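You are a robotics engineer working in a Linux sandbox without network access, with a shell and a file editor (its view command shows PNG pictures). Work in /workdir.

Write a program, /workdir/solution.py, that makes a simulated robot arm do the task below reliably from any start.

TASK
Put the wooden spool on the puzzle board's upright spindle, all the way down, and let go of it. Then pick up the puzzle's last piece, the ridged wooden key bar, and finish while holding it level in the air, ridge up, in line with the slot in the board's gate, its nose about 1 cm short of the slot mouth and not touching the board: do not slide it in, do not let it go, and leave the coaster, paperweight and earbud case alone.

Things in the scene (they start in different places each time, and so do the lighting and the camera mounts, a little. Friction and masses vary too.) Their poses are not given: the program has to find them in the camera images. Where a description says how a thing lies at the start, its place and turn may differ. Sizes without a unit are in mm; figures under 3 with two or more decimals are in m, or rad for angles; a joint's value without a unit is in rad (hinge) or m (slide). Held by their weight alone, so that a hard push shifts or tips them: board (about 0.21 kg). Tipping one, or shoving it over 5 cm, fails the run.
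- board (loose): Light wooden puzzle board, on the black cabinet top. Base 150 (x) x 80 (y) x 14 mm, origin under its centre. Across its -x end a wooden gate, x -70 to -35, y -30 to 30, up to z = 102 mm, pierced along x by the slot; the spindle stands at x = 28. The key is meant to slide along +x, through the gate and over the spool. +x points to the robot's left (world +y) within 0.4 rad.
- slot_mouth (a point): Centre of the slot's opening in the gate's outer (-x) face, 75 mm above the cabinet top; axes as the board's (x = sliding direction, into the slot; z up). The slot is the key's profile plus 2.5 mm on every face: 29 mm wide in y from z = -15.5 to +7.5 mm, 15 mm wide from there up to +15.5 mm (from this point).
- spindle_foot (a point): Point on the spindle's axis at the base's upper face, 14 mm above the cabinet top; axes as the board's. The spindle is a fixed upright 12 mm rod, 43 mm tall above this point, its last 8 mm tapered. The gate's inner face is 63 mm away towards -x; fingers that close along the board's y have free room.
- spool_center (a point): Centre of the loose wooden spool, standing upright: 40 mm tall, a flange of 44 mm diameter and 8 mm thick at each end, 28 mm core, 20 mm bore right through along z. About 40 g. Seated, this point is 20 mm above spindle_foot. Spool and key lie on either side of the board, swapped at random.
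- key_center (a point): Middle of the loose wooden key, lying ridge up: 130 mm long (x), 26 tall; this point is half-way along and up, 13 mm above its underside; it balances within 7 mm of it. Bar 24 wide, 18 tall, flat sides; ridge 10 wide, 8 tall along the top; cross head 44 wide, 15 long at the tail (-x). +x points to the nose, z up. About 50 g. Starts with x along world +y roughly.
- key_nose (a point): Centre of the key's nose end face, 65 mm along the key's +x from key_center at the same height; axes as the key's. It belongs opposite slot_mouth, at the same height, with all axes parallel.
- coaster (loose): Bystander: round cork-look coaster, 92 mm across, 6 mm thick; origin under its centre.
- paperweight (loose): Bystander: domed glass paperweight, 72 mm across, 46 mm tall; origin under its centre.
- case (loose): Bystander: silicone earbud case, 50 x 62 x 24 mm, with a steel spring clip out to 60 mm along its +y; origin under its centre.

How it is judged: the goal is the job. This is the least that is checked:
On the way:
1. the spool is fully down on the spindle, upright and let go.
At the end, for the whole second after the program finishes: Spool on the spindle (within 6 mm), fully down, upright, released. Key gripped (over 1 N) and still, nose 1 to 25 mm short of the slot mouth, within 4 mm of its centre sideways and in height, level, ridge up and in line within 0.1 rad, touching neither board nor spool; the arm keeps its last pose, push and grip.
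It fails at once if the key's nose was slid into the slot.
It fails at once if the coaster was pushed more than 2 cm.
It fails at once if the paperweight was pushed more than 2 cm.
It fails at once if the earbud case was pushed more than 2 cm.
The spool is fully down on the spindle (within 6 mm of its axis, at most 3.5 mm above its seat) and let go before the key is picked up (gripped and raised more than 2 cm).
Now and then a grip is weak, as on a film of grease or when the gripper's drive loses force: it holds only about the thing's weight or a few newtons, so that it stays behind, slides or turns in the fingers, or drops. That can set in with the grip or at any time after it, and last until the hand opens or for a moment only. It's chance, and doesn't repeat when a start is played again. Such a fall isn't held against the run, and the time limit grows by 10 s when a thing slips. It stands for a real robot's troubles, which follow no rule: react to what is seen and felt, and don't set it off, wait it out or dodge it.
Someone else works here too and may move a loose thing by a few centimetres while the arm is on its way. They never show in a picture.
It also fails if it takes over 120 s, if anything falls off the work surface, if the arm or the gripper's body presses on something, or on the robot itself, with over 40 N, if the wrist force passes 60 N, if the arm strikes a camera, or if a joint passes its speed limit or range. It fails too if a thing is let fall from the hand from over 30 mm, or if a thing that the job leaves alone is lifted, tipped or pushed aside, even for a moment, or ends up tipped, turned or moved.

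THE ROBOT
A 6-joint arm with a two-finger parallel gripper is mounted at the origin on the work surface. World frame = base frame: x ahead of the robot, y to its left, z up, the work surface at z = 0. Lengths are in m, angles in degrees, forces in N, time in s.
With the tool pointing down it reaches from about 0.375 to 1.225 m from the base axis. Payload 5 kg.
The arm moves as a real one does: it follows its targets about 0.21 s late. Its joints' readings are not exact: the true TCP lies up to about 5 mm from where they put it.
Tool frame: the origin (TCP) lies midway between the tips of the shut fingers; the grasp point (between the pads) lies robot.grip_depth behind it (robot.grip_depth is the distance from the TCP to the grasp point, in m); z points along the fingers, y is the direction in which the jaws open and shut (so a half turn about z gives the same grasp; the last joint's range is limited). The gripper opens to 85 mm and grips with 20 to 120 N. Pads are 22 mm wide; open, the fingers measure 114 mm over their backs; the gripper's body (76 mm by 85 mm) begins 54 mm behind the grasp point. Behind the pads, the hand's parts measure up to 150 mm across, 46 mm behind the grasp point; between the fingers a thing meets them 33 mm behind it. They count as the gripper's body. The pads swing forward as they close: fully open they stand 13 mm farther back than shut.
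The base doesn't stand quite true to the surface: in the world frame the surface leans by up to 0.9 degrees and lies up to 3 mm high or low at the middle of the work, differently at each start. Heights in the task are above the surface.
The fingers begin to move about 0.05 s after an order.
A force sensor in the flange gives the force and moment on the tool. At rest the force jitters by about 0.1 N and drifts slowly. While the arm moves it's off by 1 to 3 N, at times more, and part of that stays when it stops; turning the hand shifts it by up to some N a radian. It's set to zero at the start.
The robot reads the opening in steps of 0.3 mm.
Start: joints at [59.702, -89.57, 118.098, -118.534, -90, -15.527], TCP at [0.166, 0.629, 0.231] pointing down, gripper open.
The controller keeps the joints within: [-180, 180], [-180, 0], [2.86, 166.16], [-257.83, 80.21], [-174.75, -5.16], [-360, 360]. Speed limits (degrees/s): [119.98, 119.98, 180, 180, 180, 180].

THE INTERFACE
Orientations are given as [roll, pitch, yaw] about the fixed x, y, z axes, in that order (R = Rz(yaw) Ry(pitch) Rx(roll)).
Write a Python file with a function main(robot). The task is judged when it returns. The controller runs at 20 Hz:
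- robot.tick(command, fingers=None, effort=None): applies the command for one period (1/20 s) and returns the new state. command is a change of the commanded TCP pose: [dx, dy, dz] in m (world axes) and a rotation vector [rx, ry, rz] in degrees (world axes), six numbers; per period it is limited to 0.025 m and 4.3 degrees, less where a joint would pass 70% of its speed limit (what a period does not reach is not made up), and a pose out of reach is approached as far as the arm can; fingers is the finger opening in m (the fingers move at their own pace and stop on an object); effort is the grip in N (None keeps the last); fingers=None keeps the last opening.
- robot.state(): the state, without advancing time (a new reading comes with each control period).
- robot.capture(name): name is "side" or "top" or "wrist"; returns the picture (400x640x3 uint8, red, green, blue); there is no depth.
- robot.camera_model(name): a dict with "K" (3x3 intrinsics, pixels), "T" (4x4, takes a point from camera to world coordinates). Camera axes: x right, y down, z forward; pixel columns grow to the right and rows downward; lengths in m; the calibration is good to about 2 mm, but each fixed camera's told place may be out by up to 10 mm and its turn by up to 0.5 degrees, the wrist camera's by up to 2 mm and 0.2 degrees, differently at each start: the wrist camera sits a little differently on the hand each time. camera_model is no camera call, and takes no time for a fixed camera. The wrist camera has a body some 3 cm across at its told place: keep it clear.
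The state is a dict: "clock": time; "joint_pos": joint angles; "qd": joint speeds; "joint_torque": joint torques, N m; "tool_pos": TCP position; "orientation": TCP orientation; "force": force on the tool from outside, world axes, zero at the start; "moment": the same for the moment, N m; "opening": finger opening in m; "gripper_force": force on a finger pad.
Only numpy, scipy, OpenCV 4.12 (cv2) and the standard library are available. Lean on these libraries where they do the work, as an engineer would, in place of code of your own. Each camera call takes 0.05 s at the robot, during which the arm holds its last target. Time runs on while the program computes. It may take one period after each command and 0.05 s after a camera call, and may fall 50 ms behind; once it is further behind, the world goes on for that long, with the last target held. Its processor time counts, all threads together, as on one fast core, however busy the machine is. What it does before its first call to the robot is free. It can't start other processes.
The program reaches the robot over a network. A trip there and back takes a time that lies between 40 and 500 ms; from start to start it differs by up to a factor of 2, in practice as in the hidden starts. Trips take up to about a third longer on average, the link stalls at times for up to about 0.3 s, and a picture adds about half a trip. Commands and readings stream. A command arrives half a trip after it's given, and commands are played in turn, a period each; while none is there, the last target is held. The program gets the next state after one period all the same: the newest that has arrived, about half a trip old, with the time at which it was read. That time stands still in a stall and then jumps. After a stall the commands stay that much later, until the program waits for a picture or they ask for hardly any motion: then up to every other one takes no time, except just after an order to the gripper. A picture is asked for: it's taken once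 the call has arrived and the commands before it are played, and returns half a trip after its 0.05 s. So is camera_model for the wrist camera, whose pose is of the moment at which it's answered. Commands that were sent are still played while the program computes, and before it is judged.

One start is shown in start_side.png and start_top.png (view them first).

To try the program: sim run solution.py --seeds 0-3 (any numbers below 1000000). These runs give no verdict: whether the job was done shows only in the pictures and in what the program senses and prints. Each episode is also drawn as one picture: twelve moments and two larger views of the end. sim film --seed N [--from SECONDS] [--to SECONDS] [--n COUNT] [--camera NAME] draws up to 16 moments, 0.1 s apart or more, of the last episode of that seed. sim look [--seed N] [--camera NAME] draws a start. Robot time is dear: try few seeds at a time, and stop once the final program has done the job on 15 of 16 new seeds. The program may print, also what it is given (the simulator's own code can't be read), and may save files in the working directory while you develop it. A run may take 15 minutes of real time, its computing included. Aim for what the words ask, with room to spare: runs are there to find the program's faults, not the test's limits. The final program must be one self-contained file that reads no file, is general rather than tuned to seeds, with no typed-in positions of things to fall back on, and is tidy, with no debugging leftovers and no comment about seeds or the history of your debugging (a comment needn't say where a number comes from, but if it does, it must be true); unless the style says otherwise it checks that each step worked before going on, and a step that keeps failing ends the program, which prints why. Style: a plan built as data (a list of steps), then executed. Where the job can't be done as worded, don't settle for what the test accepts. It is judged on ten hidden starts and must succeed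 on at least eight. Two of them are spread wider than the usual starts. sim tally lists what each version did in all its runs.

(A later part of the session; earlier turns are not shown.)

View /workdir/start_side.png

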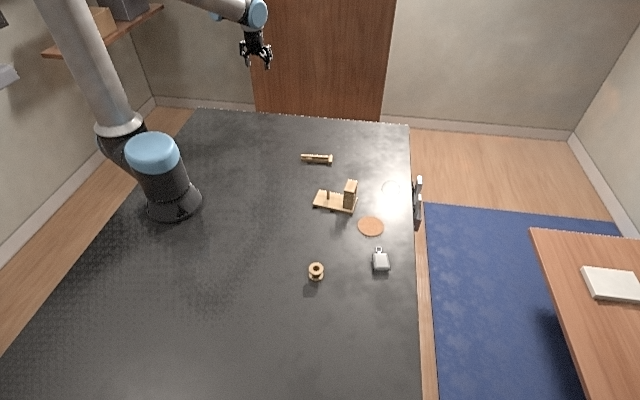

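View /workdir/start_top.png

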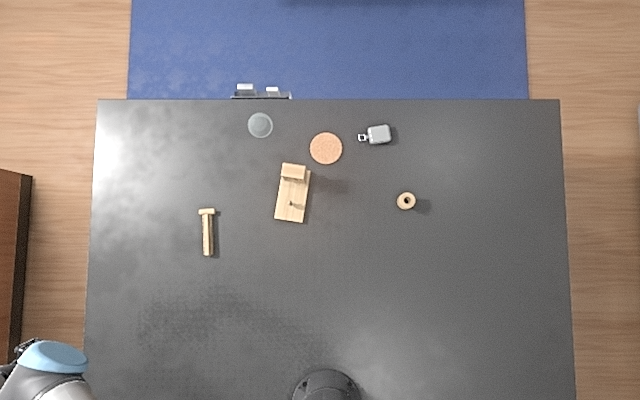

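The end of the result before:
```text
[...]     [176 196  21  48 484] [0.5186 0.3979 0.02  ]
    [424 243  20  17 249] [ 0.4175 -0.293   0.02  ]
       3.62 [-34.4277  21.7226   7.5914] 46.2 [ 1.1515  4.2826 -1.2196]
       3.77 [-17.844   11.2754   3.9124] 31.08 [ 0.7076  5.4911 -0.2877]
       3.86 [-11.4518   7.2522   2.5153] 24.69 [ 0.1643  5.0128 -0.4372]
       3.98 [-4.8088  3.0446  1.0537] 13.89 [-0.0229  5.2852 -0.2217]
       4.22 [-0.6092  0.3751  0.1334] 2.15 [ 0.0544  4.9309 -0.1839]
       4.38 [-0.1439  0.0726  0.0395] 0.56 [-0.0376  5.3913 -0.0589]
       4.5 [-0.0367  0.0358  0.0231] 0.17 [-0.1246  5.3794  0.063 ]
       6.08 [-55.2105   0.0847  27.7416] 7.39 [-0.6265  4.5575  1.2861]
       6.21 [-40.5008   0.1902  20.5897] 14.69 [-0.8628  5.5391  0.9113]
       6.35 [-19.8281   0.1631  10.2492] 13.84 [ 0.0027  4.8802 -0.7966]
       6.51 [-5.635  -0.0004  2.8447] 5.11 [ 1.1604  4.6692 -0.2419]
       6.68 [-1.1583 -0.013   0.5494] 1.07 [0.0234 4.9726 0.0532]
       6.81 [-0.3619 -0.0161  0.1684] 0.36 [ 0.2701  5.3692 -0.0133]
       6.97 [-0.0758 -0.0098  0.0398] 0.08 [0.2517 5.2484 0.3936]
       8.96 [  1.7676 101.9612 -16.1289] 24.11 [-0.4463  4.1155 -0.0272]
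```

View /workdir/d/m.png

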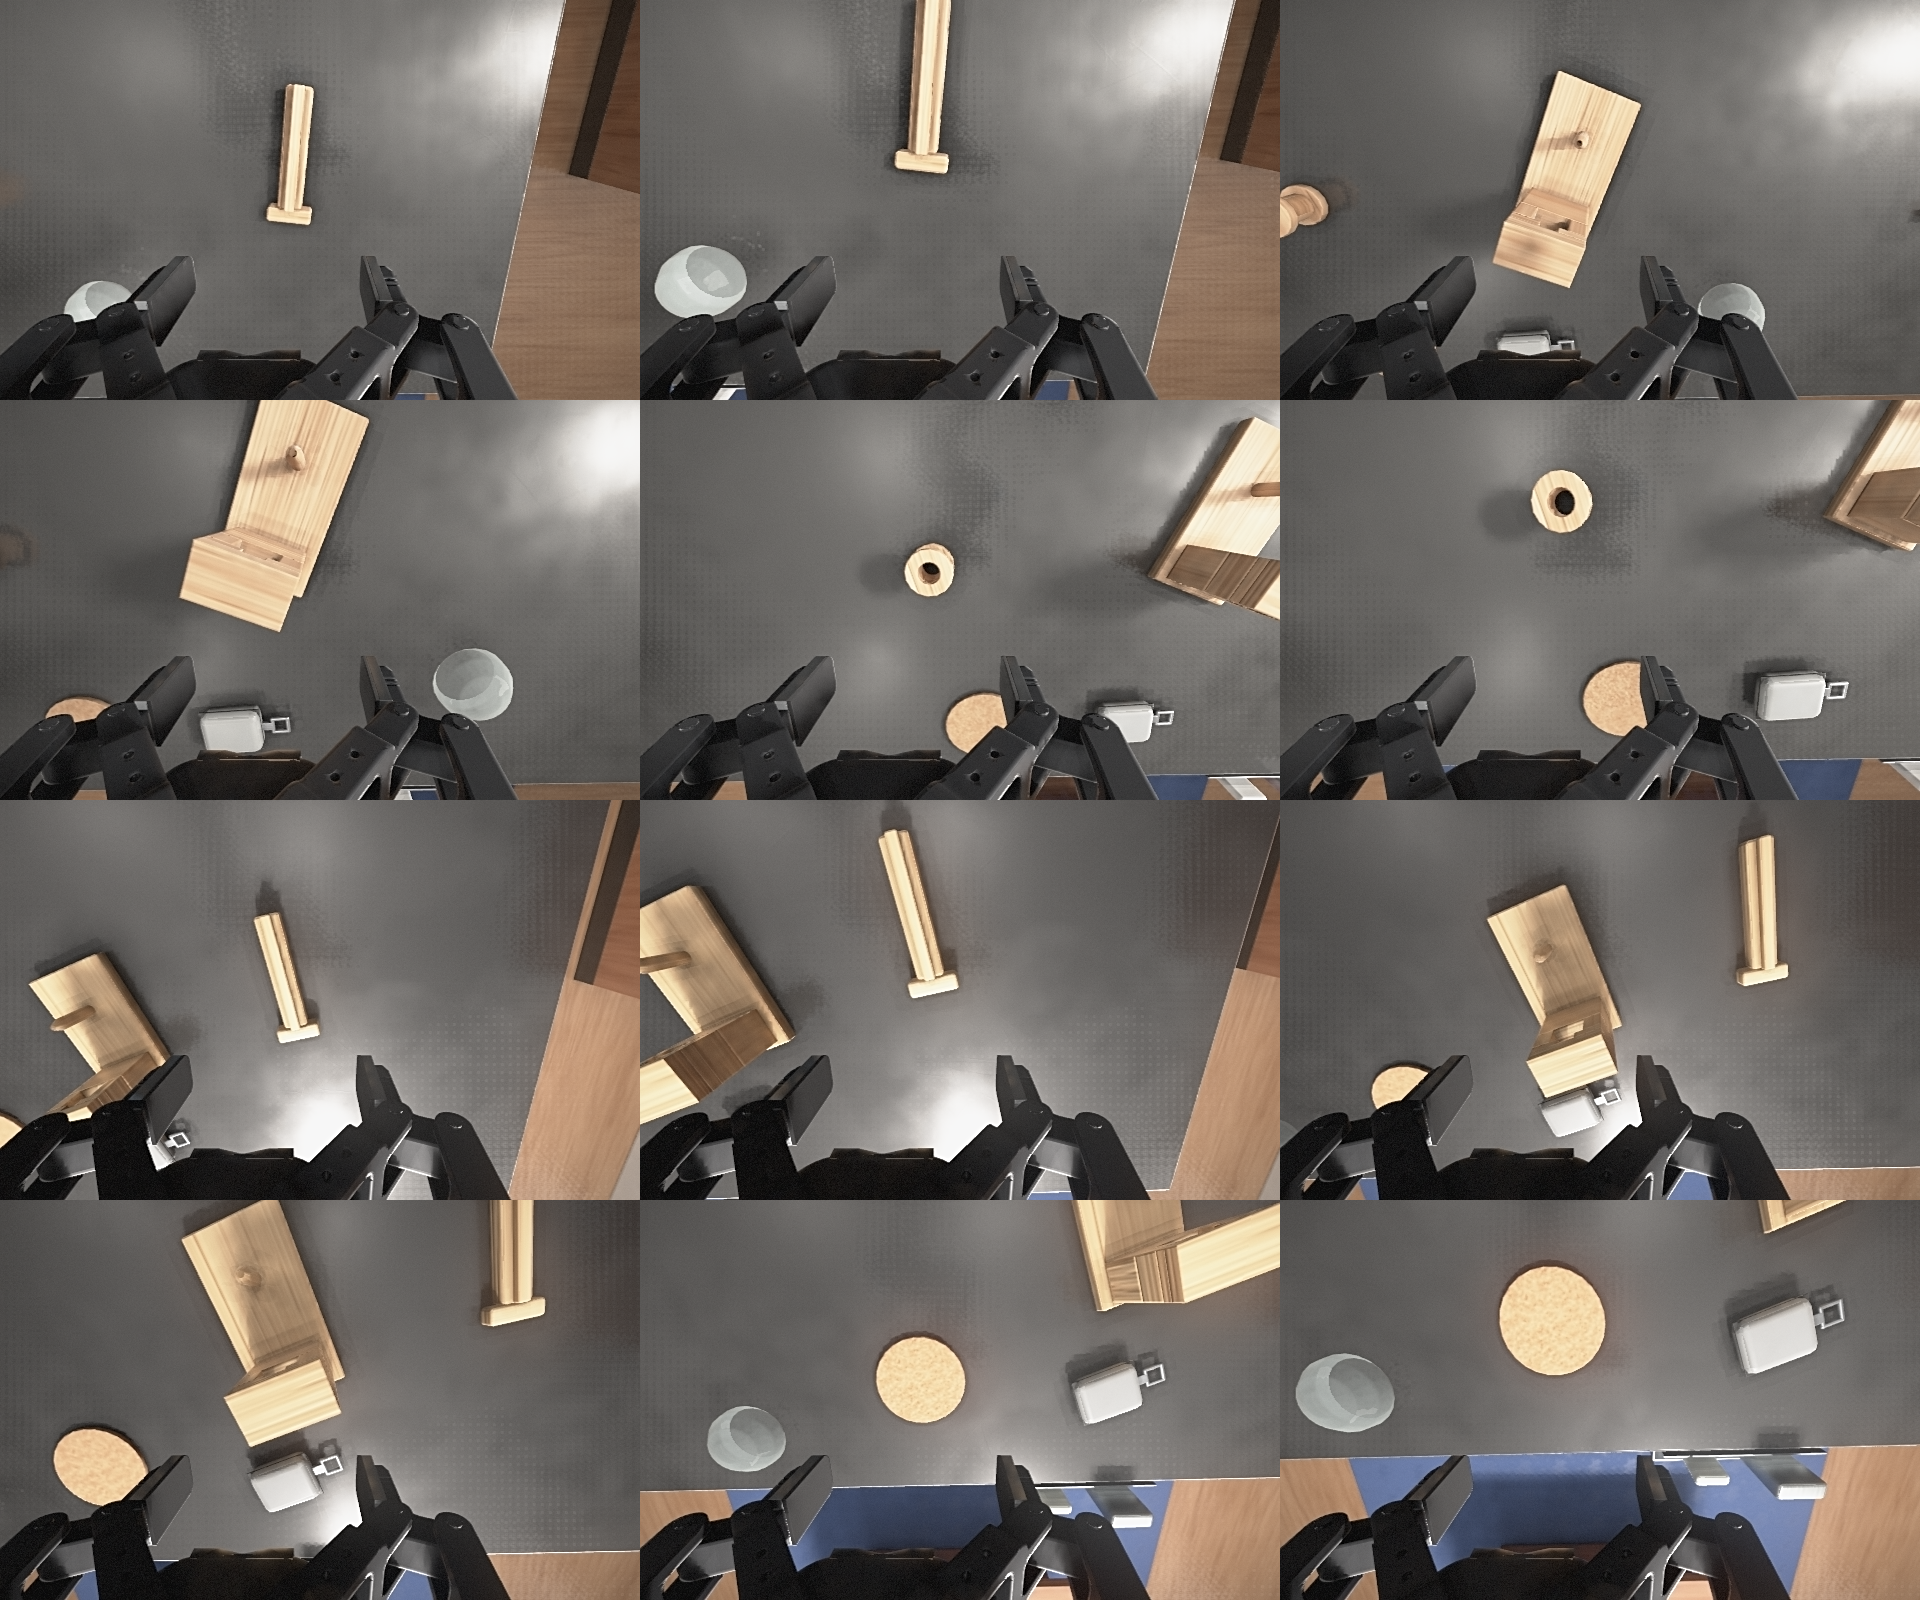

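```bash
cd /workdir; python3 -c "
import pickle,cv2,numpy as np
r=[x[1] for k in (0,1) for x in pickle.load(open(f'd/r{k}.pkl','rb')) if x[0]=='wrist'][:12]
c=[r[1][0:200,190:390],r[3][40:240,160:360],r[4][70:270,190:390],r[9][0:200,420:620],r[9][60:260,170:370],r[7][10:210,180:380]]
c=[cv2.resize(x,None,fx=3,fy=3,interpolation=cv2.INTER_CUBIC) for x in c]
cv2.imwrite('d/m.png',np.vstack([np.hstack(c[i:i+3]) for i in (0,3)])[...,::-1])
print(r[1][100,262:312].T); print(r[9][100,195:225].T)"
```

View /workdir/d/m.png

```text
[[ 50  52  45  45  46  41  35  41  95 178 164 169 147 135 129 137 180 247
  255 255 249 245 248 242 248 253 249 246 255 237 214 208 217 221 232 244
  255 255 247 214 151  71  78  75  76  81  83  84  87  94]
 [ 49  51  43  44  44  38  29  30  77 153 134 137 115 103  98 108 154 225
  241 242 237 234 237 231 237 240 234 228 233 209 182 173 181 187 202 218
  234 239 227 196 136  60  71  71  73  78  80  82  85  92]
 [ 47  49  42  42  42  35  24  20  61 133 110 111  89  77  71  79 124 194
  210 211 206 202 205 198 203 206 198 190 194 170 143 135 143 149 164 180
  197 204 196 171 118  49  64  67  70  76  78  79  82  89]]
[[ 98  99  99  98  99 101  96  97  97  93  96  89  88  88  84 115 212 249
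  246 241 238 239 241 242 241 244 248 248 231 205]
 [ 92  93  93  92  93  95  90  89  90  85  88  81  79  77  70  98 193 227
  223 218 215 216 218 219 219 221 224 222 202 174]
 [ 88  89  89  87  89  90  85  85  85  81  83  75  72  66  55  77 164 191
  182 173 168 169 171 172 172 174 178 176 157 128]]
```

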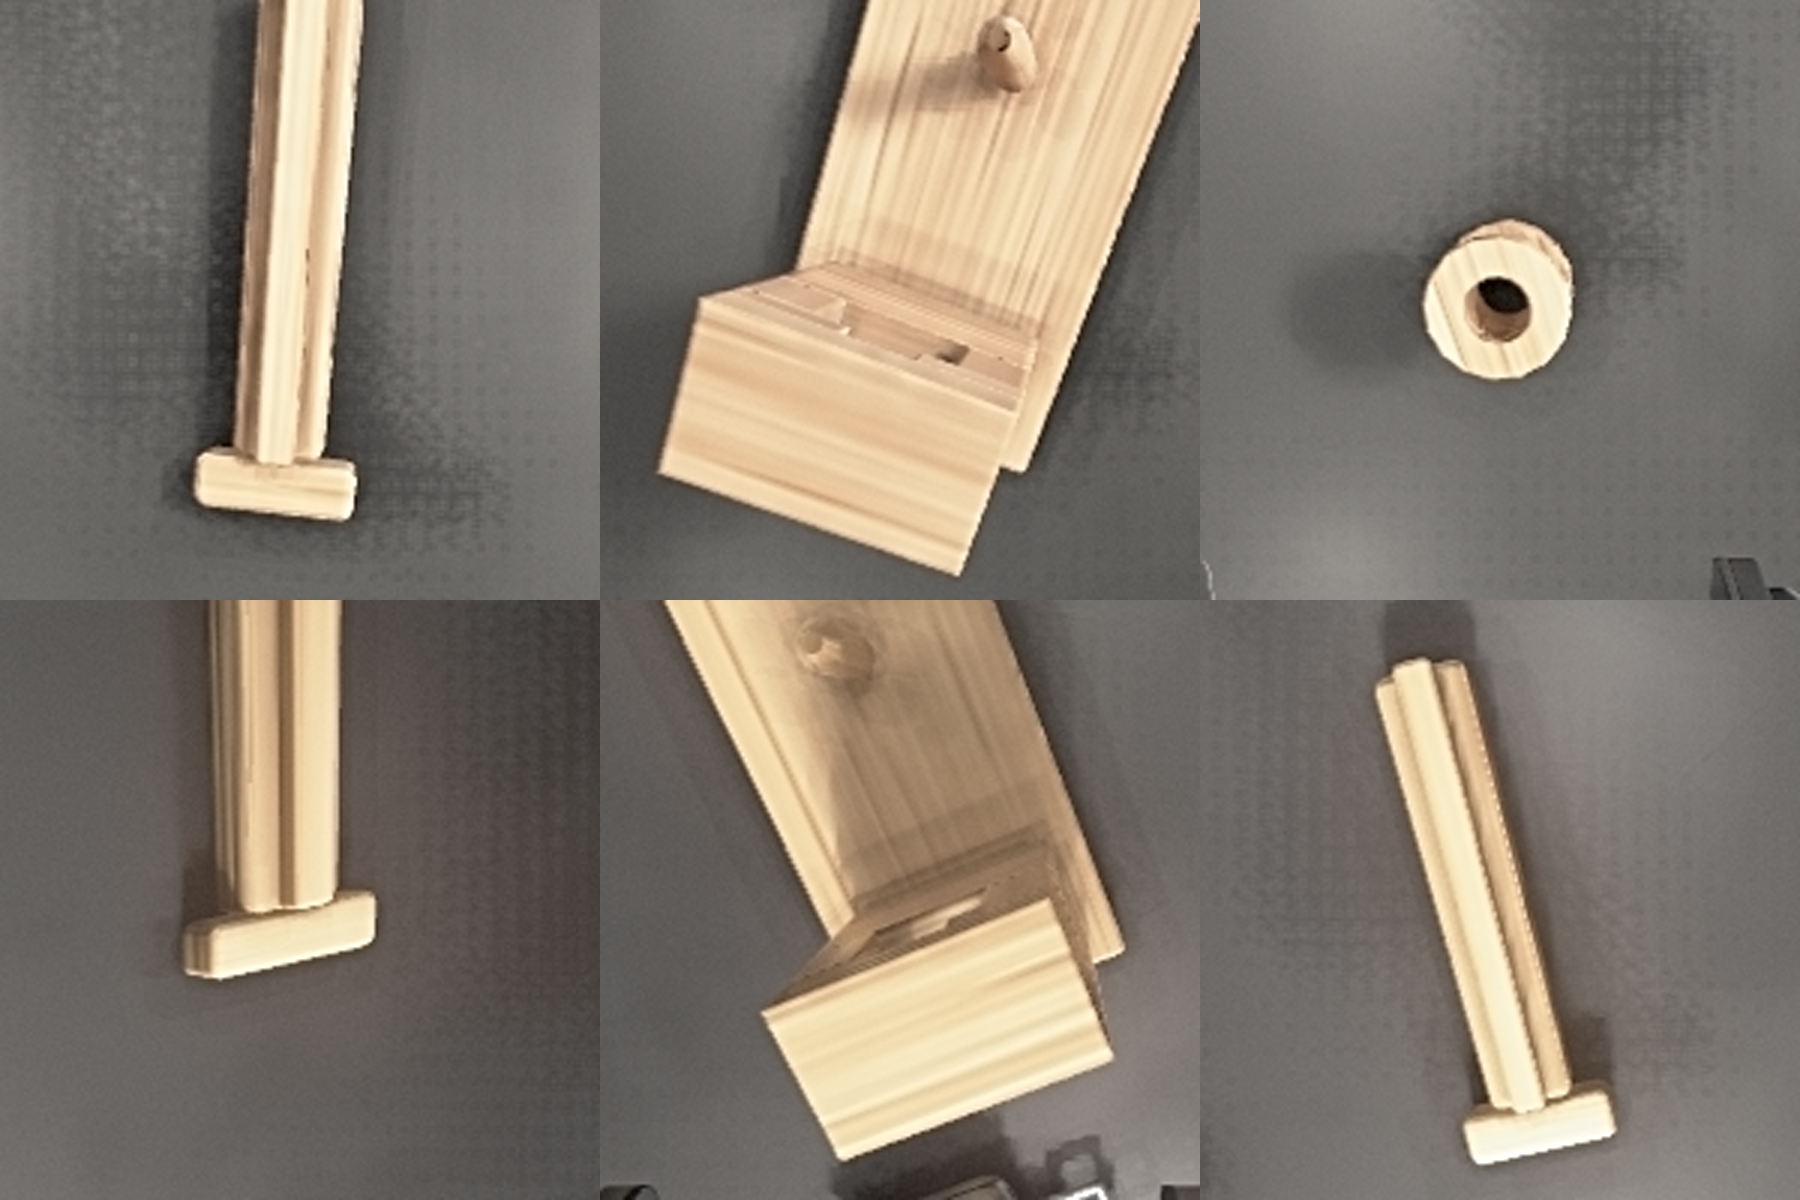

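```bash
cd /workdir; cat > vis.py <<'E'
import itertools
from dataclasses import dataclass
from typing import Callable

import cv2
import numpy as np
from scipy.ndimage import map_coordinates
from scipy.spatial.transform import Rotation

cv2.setNumThreads(1)
MM = 1e-3


class StepFailed(Exception):
    """A step's check did not pass; the message says why."""


# ---------------------------------------------------------------- geometry

def pose(position=(0, 0, 0), roll=0.0, pitch=0.0, yaw=0.0):
    """4x4 transform from a position in m and fixed-axis angles in degrees."""
    T = np.eye(4)
    T[:3, :3] = Rotation.from_euler("xyz", [roll, pitch, yaw], degrees=True).as_matrix()
    T[:3, 3] = position
    return T


def shift(x=0.0, y=0.0, z=0.0):
    """Translation given in mm."""
    return pose(np.array([x, y, z]) * MM)


def apply(T, points):
    return points @ T[:3, :3].T + T[:3, 3]


def inv(T):
    return np.linalg.inv(T)


def heading(T):
    return np.degrees(np.arctan2(T[1, 0], T[0, 0]))


def tilt(T):
    """Angle in degrees between a frame's z axis and its parent's."""
    return np.degrees(np.arccos(np.clip(T[2, 2], -1, 1)))


def gap(A, B):
    """Distance in mm and angle in degrees between two poses."""
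    turn = Rotation.from_matrix(A[:3, :3].T @ B[:3, :3])
    return np.linalg.norm(A[:3, 3] - B[:3, 3]) / MM, np.degrees(turn.magnitude())


def box(x, y, z, radius=0.0):
    """Hull points of a box with rounded edges, from its extents in mm."""
    extents = np.sort(np.array([x, y, z], float))
    fan = np.array(list(itertools.product((0, 1), repeat=3))[1:], float)
    fan = fan / np.linalg.norm(fan, axis=1, keepdims=True) if radius else fan[:1]
    signs = np.array(list(itertools.product((-1, 1), repeat=3)))
    corners = extents.mean(1) + signs * (np.ptp(extents, axis=1) / 2 - radius)
    return (corners[:, None] + radius * signs[:, None] * fan).reshape(-1, 3) * MM


def rod(radius, z, x=0.0):
    """Hull points of an upright cylinder, from its sizes in mm."""
    angles = np.linspace(0, 2 * np.pi, 32, endpoint=False)
    return np.array([[x + radius * np.cos(a), radius * np.sin(a), h] for a in angles for h in z]) * MM


# Each thing is a union of convex parts, in the frame the task gives it.
SHAPES = {
    "board": [box((-75, 75), (-40, 40), (0, 14), 1.5), box((-70, -35), (-30, 30), (14, 102)), rod(6, (14, 52), 28)],
    "spool": [rod(22, (-20, -12)), rod(14, (-12, 12)), rod(22, (12, 20))],
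    "key": [box((-52, 65), (-12, 12), (-13, 5), 1.5), box((-50, 65), (-5, 5), (3, 13), 1.5),
            box((-65, -50), (-22, 22), (-13, 5), 1.5)],
}


def pad_setback(opening):
    """How far behind the TCP the fingertips stand, in mm, at an opening in mm."""
    return 13 * (opening / 85) ** 2


def hand_parts(opening):
    """Convex parts around the fingers and the palm in the tool frame, for an opening in mm."""
    half, tip = opening / 2, -pad_setback(opening)
    parts = [box((-38, 38), (-43, 43), (-110, -73))]
    for side in (-1, 1):
        parts.append(box((-11, 11), (side * half, side * (half + 15)), (tip - 40, tip)))
        knuckle = box((-19, 19), (side * (half + 2), side * (half + 26)), (tip - 52, tip - 38))
        parts.append(np.vstack([knuckle, box((-19, 19), (side * 5, side * (50 + opening * 0.3)), (-85, -70))]))
    return parts


# ------------------------------------------------------------------ vision

class View:
    """One picture with its camera pose, its wood pixels and the pixels that the hand hides."""

    def __init__(self, image, K, camera, hand=None, opening=0.0):
        self.K, self.camera, self.to_camera, self.hand = K, camera, inv(camera), hand
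        rgb = image.astype(np.float32)
        self.grey = cv2.cvtColor(rgb, cv2.COLOR_RGB2GRAY)
        # Wood is redder than the neutral cabinet top, whose own tint is that of the lamps.
        redness = (rgb[::4, ::4, 0] + 1) / (rgb[::4, ::4, 2] + 1)
        neutral = (np.abs(redness - 1.05) < 0.2) & (self.grey[::4, ::4] > 45)
        tint = np.median(redness[neutral]) if neutral.any() else 1.0
        self.warmth = rgb[..., 0] - np.minimum(tint * rgb[..., 2], rgb[..., 2] + 12)
        self.wood = self.warmth > WOOD_WARMTH
        self.hidden = self.mask(hand_parts(opening) if hand is not None else [], hand)

    def project(self, points):
        rays = apply(self.to_camera, points)
        return (rays[:, :2] / np.maximum(rays[:, 2:], 0.01)) * self.K[[0, 1], [0, 1]] + self.K[:2, 2]

    def point_at(self, pixel, height):
        """The world point at a given height that shows at a pixel."""
        ray = self.camera[:3, :3] @ np.linalg.solve(self.K, [*pixel, 1.0])
        return self.camera[:3, 3] + ray * (height - self.camera[2, 3]) / min(ray[2], -1e-3)

    def mask(self, parts, T):
        return fill([self.project(apply(T, part)) for part in parts], self.grey.shape)


WOOD_WARMTH = 16


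def fill(point_sets, size):
    """Mask of the union of the convex hulls of some sets of pixels."""
    mask = np.zeros(size, np.uint8)
    for pixels in point_sets:
        cv2.fillConvexPoly(mask, cv2.convexHull(np.round(pixels * 8).astype(np.int32)), 1, shift=3)
    return mask


def sample(image, pixels, outside=0.0):
    return map_coordinates(image, [pixels[..., 1], pixels[..., 0]], order=1, cval=outside, output=np.float32)


def outline(view, parts, T, blocked):
    """Points of a thing's visible outline: in its own frame, as pixels, and their outward normals."""
    points, normals = [], []
    for part in parts:
        pixels = view.project(apply(T, part))
        ring = cv2.convexHull(pixels.astype(np.float32), returnPoints=False).ravel()
        ring = np.append(ring, ring[0])
        sides = np.diff(pixels[ring], axis=0)
        lengths = np.linalg.norm(sides, axis=1) + 1e-9
        ends = np.cumsum(lengths)
        along = np.arange(1.0, ends[-1], 3.0)
        i = np.searchsorted(ends, along)
        share = ((ends[i] - along) / lengths[i])[:, None]
        points.append(part[ring[i]] * share + part[ring[i + 1]] * (1 - share))
        normals.append(sides[i][:, ::-1] * [1, -1] / lengths[i, None])
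    points, normals = np.vstack(points), np.vstack(normals)
    pixels = view.project(apply(T, points))
    keep = sample(view.mask(parts, T), pixels + 2.5 * normals, 1) < 0.3
    for offset in (-3, 0, 4):
        keep &= sample(blocked, pixels + offset * normals, 1) < 0.3
    return points[keep], pixels[keep], normals[keep]


def edge_offsets(view, pixels, normals, reach):
    """Distance along each normal to the edge where wood ends (NaN if none), and whether wood lies beyond."""
    steps = np.arange(-reach - 4, reach + 4.1, 0.5)
    lines = pixels[:, None] + steps[:, None] * normals[:, None]
    grey, warmth = sample(view.grey, lines), sample(view.warmth, lines)
    slope = np.abs(grey[:, 2:] - grey[:, :-2])[:, 7:-7]
    inner, outer = np.maximum(warmth[:, 1:-15], warmth[:, 5:-11]), warmth[:, 13:-3]
    leaves_wood = (inner > WOOD_WARMTH) & (outer < np.maximum(WOOD_WARMTH, 0.4 * inner))
    peak = (slope >= np.roll(slope, 1, 1)) & (slope >= np.roll(slope, -1, 1))
    strength = slope * leaves_wood * peak / (1 + (steps[8:-8] / reach) ** 2)
    best = 1 + strength[:, 1:-1].argmax(1)
    rows = np.arange(len(best))
    before, top, after = (slope[rows, best + k] for k in (-1, 0, 1))
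    offsets = steps[8:-8][best] + 0.25 * (after - before) / np.maximum(2 * top - before - after, 1e-3)
    offsets[strength[rows, best] < 4] = np.nan
    return offsets, np.isnan(offsets) & (warmth[:, len(steps) // 2 + 8] > WOOD_WARMTH)


@dataclass
class Fit:
    pose: np.ndarray
    quality: float      # share of the outline that lies on an edge, in the worst view


def fit(views, name, start, spread, others=(), reaches=(10, 6, 4, 3, 2, 2)):
    """Pulls a thing's outline onto the edges in the views.

    `spread` is how far the true pose may be from `start` (mm along and degrees about the world axes);
    `others` are the (name, pose) of things that may overlap it in the pictures.
    """
    parts, T = SHAPES[name], start.copy()
    stiffness = np.diag(1 / (np.array(spread) * np.repeat([MM, np.pi / 180], 3)))
    blocked = [view.hidden.copy() for view in views]
    for (view, mask), (other, where) in itertools.product(zip(views, blocked), others):
        mask |= view.mask(SHAPES[other], where)
    for reach in reaches:
        rows, errors, shares = [], [], []
        for view, mask in zip(views, blocked):
            points, pixels, normals = outline(view, parts, T, mask)
            if len(points) < 15:
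                return Fit(T, 0.0)
            offsets, on_wood = edge_offsets(view, pixels, normals, reach)
            shares.append(np.sum(np.abs(offsets) < 1.3) / max(np.sum(~on_wood), 0.6 * len(offsets)))
            found = ~np.isnan(offsets)
            world = apply(T, points[found])
            # Change of the pixel along its normal per metre that the point moves.
            pull = np.stack([((view.project(world + 1e-5 * axis) - pixels[found]) * normals[found]).sum(1) / 1e-5
                             for axis in np.eye(3)], 1)
            rows.append(np.hstack([pull, np.cross(world - T[:3, 3], pull)]))
            errors.append(offsets[found])
        J, errors = np.vstack(rows), np.concatenate(errors)
        drift = np.r_[T[:3, 3] - start[:3, 3], Rotation.from_matrix(T[:3, :3] @ start[:3, :3].T).as_rotvec()]
        step = np.zeros(6)
        for _ in range(4):
            weights = 1 / np.sqrt(1 + ((errors - J @ step) / (0.3 * reach)) ** 2) / max(1.5, reach / 2)
            step = np.linalg.lstsq(np.vstack([J * weights[:, None], stiffness]),
                                   np.r_[errors * weights, -stiffness @ drift], rcond=None)[0]
        T[:3, 3] += step[:3]
        T[:3, :3] = Rotation.from_rotvec(step[3:]).as_matrix() @ T[:3, :3]
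    return Fit(T, min(shares))


def match(view, evidence, scale, name, T, radius):
    """Slides a thing's silhouette over the wood pixels, up to `radius` pixels: the best score and its pose."""
    hulls = [view.project(apply(T, part)) * scale for part in SHAPES[name]]
    corner = np.floor(np.vstack(hulls).min(0)).astype(int) - 4
    size = np.ceil(np.vstack(hulls).max(0)).astype(int) + 5 - corner
    if size.max() > 250:
        return -1.0, T
    inside = fill([hull - corner for hull in hulls], size[::-1])
    rim = cv2.dilate(inside, np.ones((7, 7), np.uint8)) - inside
    template = (inside / inside.sum() - rim / rim.sum()).astype(np.float32) / 2
    slide = int(radius * scale)
    window = cv2.warpAffine(evidence, np.float32([[1, 0, slide - corner[0]], [0, 1, slide - corner[1]]]),
                            tuple(size + 2 * slide), flags=cv2.INTER_NEAREST)
    _, score, _, at = cv2.minMaxLoc(cv2.matchTemplate(window, template, cv2.TM_CCORR))
    moved = T.copy()
    moved[:3, 3] = view.point_at(view.project(T[None, :3, 3])[0] + (np.array(at) - slide) / scale, T[2, 3])
    return score, moved


RESTING = {
    "board": [pose(yaw=a) for a in range(0, 360, 10)],
    "key": [shift(z=13) @ pose(yaw=a) for a in range(0, 360, 10)],
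    "spool": [shift(z=20)] + [shift(z=22) @ pose(pitch=90, yaw=a) for a in range(0, 180, 15)],
}


def search(view, name, floor=0.0, others=()):
    """The likeliest resting poses of a thing anywhere in a picture, as (score, pose), best first."""
    scale = min(1.0, (view.camera[2, 3] - floor) / view.K[0, 0] / (2.2 * MM))
    unknown = view.hidden.copy()
    for other, where in others:
        unknown |= cv2.dilate(view.mask(SHAPES[other], where), np.ones((3, 3), np.uint8))
    evidence = np.where(unknown, 0, np.where(view.wood, 1, -1)).astype(np.float32)
    evidence = cv2.warpAffine(cv2.blur(evidence, (2, 2), anchor=(0, 0)) if scale < 0.6 else evidence,
                              np.float32([[scale, 0, 0], [0, scale, 0]]), evidence.shape[::-1])
    _, _, stats, centres = cv2.connectedComponentsWithStats((view.wood & (unknown == 0)).astype(np.uint8))
    found = []
    for (_, _, width, height, area), centre in zip(stats[1:], centres[1:]):
        spot = view.point_at(centre, floor + 0.02)
        if not 60 < area * scale ** 2 < 12000 or not 0.3 < np.hypot(*spot[:2]) < 1.1:
            continue
        for rest in RESTING[name]:
            guess = pose([*spot[:2], floor]) @ rest
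            found.append(match(view, evidence, scale, name, guess, min(max(width, height) / 2, 40 / scale)))
    found.sort(key=lambda hit: -hit[0])
    found = [match(view, evidence, scale, name, T, 8 / scale) for _, T in found[:10]]
    return sorted(found, key=lambda hit: -hit[0])
E
cat > t1.py <<'E'
from vis import *
import pickle,time
np.set_printoptions(precision=2,suppress=True,linewidth=150)
def show(T): return np.r_[T[:3,3]*1e3,Rotation.from_matrix(T[:3,:3]).as_euler('xyz',degrees=True)]
def draw(im,v,name,T):
    p,px,n=outline(v,SHAPES[name],T,v.hidden)
    if not len(p): return
    o,w=edge_offsets(v,px,n,2)
    for q,e in zip(px,o): cv2.circle(im,tuple(np.round(q).astype(int)),0,(0,255,0) if abs(e)<1.3 else (255,0,0),1)
if __name__=='__main__':
  out=[]
  for k in (0,1):
    rec=pickle.load(open(f'd/r{k}.pkl','rb')); V=[]
    for n,im,m,s in rec:
        H=pose(s['tool_pos'],*s['orientation'])
        v=View(im,m['K'],m['T'],H if n=='wrist' else None,s['opening']*1e3); V.append(v)
        if n=='wrist': print('he',show(inv(H)@m['T']))
        im=im.copy()
        if n=='side': continue
        im[cv2.morphologyEx(v.hidden,cv2.MORPH_GRADIENT,np.ones((2,2)))>0]=(0,0,255)
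        for name in SHAPES:
            t=time.time(); r=search(v,name); t1=time.time()
            if not r: continue
            f=fit([v],name,r[0][1],(20,20,8,.6,.6,10))
            print(k,n,name,np.array([x[0] for x in r[:4]]),show(r[0][1]),show(f.pose),round(f.quality,2),round(t1-t,2),round(time.time()-t1,3))
            if r[0][0]>.6: draw(im,v,name,f.pose)
        out.append(im)
  cv2.imwrite('d/m.png',np.vstack([np.hstack(out[i:i+3]) for i in (0,3,6,9)])[...,::-1])
E
python3 t1.py
```

View /workdir/d/m.png

```text
0 top board [0.68 0.63 0.62 0.56] [538.19  45.08   0.     0.     0.   160.  ] [536.67  46.05   5.59   0.05  -0.18 157.38] 1.0 0.13 0.014
0 top spool [0.68 0.65 0.64 0.64] [ 575.66 -238.93   20.      0.      0.      0.  ] [ 572.92 -239.49   20.63    0.01   -0.      0.25] 0.81 0.02 0.006
0 top key [0.76 0.67 0.64 0.62] [548.01 449.5   13.     0.     0.   170.  ] [546.73 450.37  13.63   0.02   0.01 170.89] 0.93 0.08 0.007
he [  80.79   21.29 -143.    -18.38    0.01   90.01]
0 wrist board [0.33 0.32 0.31 0.29] [552.44 440.83   0.     0.     0.   -30.  ] [555.08 442.95  -0.64  -0.08   0.   -30.18] 0.12 0.1 0.01
0 wrist spool [0.66 0.64 0.58 0.56] [579.99 437.54  22.    -0.    90.     0.  ] [578.91 437.79  22.66 175.99  89.98 172.28] 0.52 0.02 0.008
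0 wrist key [0.77 0.66 0.57 0.56] [543.39 441.33  13.     0.     0.   170.  ] [540.84 444.    22.68  -0.1    0.02 172.69] 0.99 0.04 0.01
he [  80.8    21.27 -142.97  -18.38    0.01   90.01]
0 wrist board [0.29 0.28 0.28 0.28] [703.84 727.19   0.     0.     0.   180.  ] [ 706.82  725.77    1.78    0.01    0.03 -179.61] 0.48 0.13 0.009
0 wrist spool [0.66 0.63 0.57 0.54] [ 582.18  439.13   22.   -165.     90.      0.  ] [ 580.94  440.2    24.82 -173.12   89.98   -5.21] 0.62 0.01 0.007
0 wrist key [0.79 0.64 0.56 0.56] [543.01 441.19  13.     0.     0.   170.  ] [541.28 443.44  20.73  -0.15   0.02 172.65] 0.99 0.04 0.009
he [  80.8    21.28 -142.98  -18.38    0.01   90.01]
0 wrist board [0.72 0.71 0.62 0.6 ] [531.69  41.91   0.     0.     0.   160.  ] [534.4   42.94   5.96  -0.25   0.17 158.1 ] 0.99 0.13 0.011
0 wrist spool [0.55 0.53 0.53 0.53] [ 568.86 -230.36   22.    -15.     90.      0.  ] [ 570.32 -230.51   17.12  -14.79   90.      1.07] 0.47 0.02 0.007
0 wrist key [0.44 0.43 0.39 0.38] [512.84  19.74  13.     0.     0.   -20.  ] [514.42  20.52  13.39  -0.     0.   -21.95] 0.72 0.06 0.009
he [  80.81   21.28 -142.96  -18.38    0.01   90.01]
0 wrist board [0.67 0.58 0.55 0.53] [538.45  39.04   0.     0.     0.   160.  ] [534.42  42.91   5.89  -0.35   0.01 158.06] 1.0 0.11 0.014
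0 wrist spool [0.42 0.4  0.4  0.38] [ 594.7   -26.56   22.   -150.     90.      0.  ] [ 596.1   -23.21   21.62   72.02   89.99 -130.1 ] 0.43 0.02 0.01
0 wrist key [0.44 0.42 0.41 0.4 ] [535.59  72.64  13.     0.     0.   -20.  ] [535.25  72.67  14.03   0.     0.   -21.82] 0.68 0.04 0.01
he [  80.8    21.28 -142.97  -18.38    0.01   90.01]
0 wrist board [0.57 0.55 0.54 0.49] [532.73  43.32   0.     0.     0.   160.  ] [532.18  42.56   4.04   0.15   0.18 158.35] 0.97 0.16 0.01
0 wrist spool [0.89 0.65 0.65 0.63] [ 571.41 -244.2    20.      0.      0.      0.  ] [ 572.37 -243.15   19.6     0.05   -0.15    0.19] 0.94 0.03 0.008
0 wrist key [0.45 0.44 0.43 0.42] [532.52  16.54  13.     0.     0.   160.  ] [531.95  14.51  14.73  -0.     0.01 158.75] 0.52 0.09 0.01
he [  80.81   21.28 -142.96  -18.38    0.01   90.01]
0 wrist board [0.27 0.27 0.26 0.26] [549.72  11.23   0.     0.     0.   110.  ] [547.32  14.1    0.46   0.03  -0.01 110.87] 0.09 0.14 0.012
0 wrist spool [0.86 0.55 0.55 0.54] [ 570.74 -243.76   20.      0.      0.      0.  ] [ 571.53 -242.88   20.45    0.04    0.01   -0.06] 1.0 0.03 0.01
0 wrist key [0.39 0.38 0.37 0.36] [ 566.74   29.47   13.      0.      0.   -160.  ] [ 568.25   29.24   12.91    0.     -0.   -159.8 ] 0.04 0.09 0.008
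1 top board [0.75 0.67 0.64 0.6 ] [ 573.49  210.42    0.      0.      0.   -160.  ] [ 572.17  208.85    2.68   -0.05   -0.08 -159.63] 0.98 0.12 0.007
1 top spool [0.76 0.68 0.68 0.68] [ 420.   -292.42   20.      0.      0.      0.  ] [ 417.37 -292.65   20.47   -0.      0.     -0.29] 0.85 0.03 0.007
1 top key [0.75 0.67 0.64 0.6 ] [ 520.85  401.12   13.      0.      0.   -170.  ] [ 519.48  402.9    13.      0.01    0.01 -168.79] 0.96 0.08 0.008
he [  80.81   21.29 -142.97  -18.38    0.     90.01]
1 wrist board [0.51 0.5  0.47 0.47] [ 572.08  186.29    0.      0.      0.   -160.  ] [ 561.86  184.66    2.36    0.05   -0.   -158.86] 0.42 0.16 0.01
1 wrist spool [0.6  0.6  0.58 0.54] [556.74 392.77  22.   -15.    90.     0.  ] [553.41 394.2   21.42 131.24  90.   146.59] 0.31 0.02 0.008
1 wrist key [0.78 0.69 0.63 0.61] [ 525.47  383.69   13.      0.      0.   -170.  ] [ 530.68  385.24   11.56    0.06    0.05 -168.07] 0.61 0.07 0.008
he [  80.8    21.28 -142.97  -18.38    0.01   90.01]
1 wrist board [0.63 0.58 0.51 0.49] [ 585.08  191.59    0.      0.      0.   -160.  ] [ 584.09  193.89    2.98   -0.26   -0.26 -159.18] 0.97 0.16 0.01
1 wrist spool [0.6  0.59 0.57 0.57] [559.02 393.96  22.   -15.    90.     0.  ] [560.85 394.86  19.46   3.14  89.96  16.45] 0.35 0.02 0.008
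1 wrist key [0.73 0.64 0.62 0.6 ] [ 525.91  383.98   13.      0.      0.   -170.  ] [ 530.19  385.75   14.84    0.04    0.07 -167.92] 0.62 0.06 0.01
he [  80.78   21.27 -142.98  -18.38    0.01   90.01]
1 wrist board [0.74 0.65 0.63 0.56] [ 581.22  191.96    0.      0.      0.   -160.  ] [ 583.36  192.84    1.9     0.27   -0.19 -159.17] 0.99 0.14 0.01
1 wrist spool [0.63 0.59 0.57 0.55] [566.93 385.18  22.   -15.    90.     0.  ] [566.61 387.55  19.42  -1.08  89.94  13.66] 0.49 0.02 0.008
1 wrist key [0.8  0.67 0.62 0.58] [ 529.66  385.23   13.      0.      0.   -170.  ] [ 529.18  385.96   13.94   -0.11    0.17 -168.03] 0.88 0.05 0.009
he [  80.8    21.27 -142.97  -18.38    0.01   90.01]
1 wrist board [0.77 0.54 0.53 0.53] [ 584.08  192.79    0.      0.      0.   -160.  ] [ 583.15  193.09    2.63   -0.08   -0.41 -159.22] 0.95 0.19 0.011
1 wrist spool [0.59 0.59 0.58 0.56] [705.79  19.36  22.   -90.    90.     0.  ] [706.82  24.49  25.41  -5.73  89.99  82.82] 0.91 0.02 0.007
1 wrist key [0.5  0.46 0.45 0.44] [ 531.    385.84   13.      0.      0.   -170.  ] [ 529.43  384.67   14.19    0.01    0.05 -168.29] 0.74 0.1 0.008
he [  80.8    21.27 -142.97  -18.38    0.01   90.01]
1 wrist board [0.56 0.54 0.54 0.52] [741.17 -16.83   0.     0.     0.   -50.  ] [750.07 -17.68 -10.03   0.07   0.03 -43.76] 0.36 0.17 0.008
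1 wrist spool [0.37 0.37 0.36 0.36] [642.33 179.12  22.   -15.    90.     0.  ] [639.98 179.02  21.93  -1.6   89.99  18.  ] 0.39 0.03 0.007
1 wrist key [0.42 0.4  0.37 0.36] [869.3  349.77  13.     0.     0.   -90.  ] [869.61 352.28  13.35   0.    -0.   -89.61] 0.45 0.09 0.008
he [  80.81   21.28 -142.96  -18.38    0.     90.01]
1 wrist board [0.55 0.55 0.54 0.54] [752.28 -10.53   0.     0.     0.   -50.  ] [750.48 -14.8   -1.98  -0.06  -0.04 -54.66] 0.21 0.19 0.009
1 wrist spool [0.47 0.47 0.46 0.45] [ 873.32 -237.23   22.   -105.     90.      0.  ] [ 875.83 -234.58   22.6    -8.3    89.98   83.01] 0.81 0.03 0.007
1 wrist key [0.4  0.4  0.35 0.34] [918.27 294.11  13.     0.     0.   180.  ] [923.   291.53  13.76  -0.    -0.03 179.56] 0.46 0.11 0.009
he [  80.81   21.27 -142.98  -18.38    0.     90.02]
1 wrist board [0.21 0.2  0.19 0.18] [693.36 -26.45   0.     0.     0.    50.  ] [692.07 -28.09  -0.49   0.     0.    46.94] 0.42 0.07 0.007
1 wrist spool [0.89 0.72 0.71 0.67] [ 425.86 -314.13   20.      0.      0.      0.  ] [ 428.22 -313.23   18.44   -0.15   -0.06   -0.7 ] 0.88 0.02 0.007
1 wrist key [0.32 0.31 0.31 0.3 ] [ 675.56  -12.56   13.      0.      0.   -130.  ] [ 680.     -9.73   14.38   -0.01    0.   -136.33] 0.38 0.05 0.006
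he [  80.81   21.28 -142.96  -18.38    0.01   90.01]
1 wrist board [0.26 0.26 0.25 0.25] [708.76 -27.13   0.     0.     0.    70.  ] [709.29 -30.29  -0.56  -0.01   0.    72.38] 0.31 0.08 0.007
1 wrist spool [0.84 0.64 0.64 0.63] [ 426.08 -313.13   20.      0.      0.      0.  ] [ 425.81 -310.73   27.65    0.04    0.06   -0.04] 0.78 0.02 0.008
1 wrist key [0.33 0.32 0.31 0.31] [738.54 -11.37  13.     0.     0.   -50.  ] [744.72  -8.98  14.77   0.    -0.03 -47.31] 0.47 0.06 0.007
<sys>:0: UserWarning: Gimbal lock detected. Setting third angle to zero since it is not possible to uniquely determine all angles.
```

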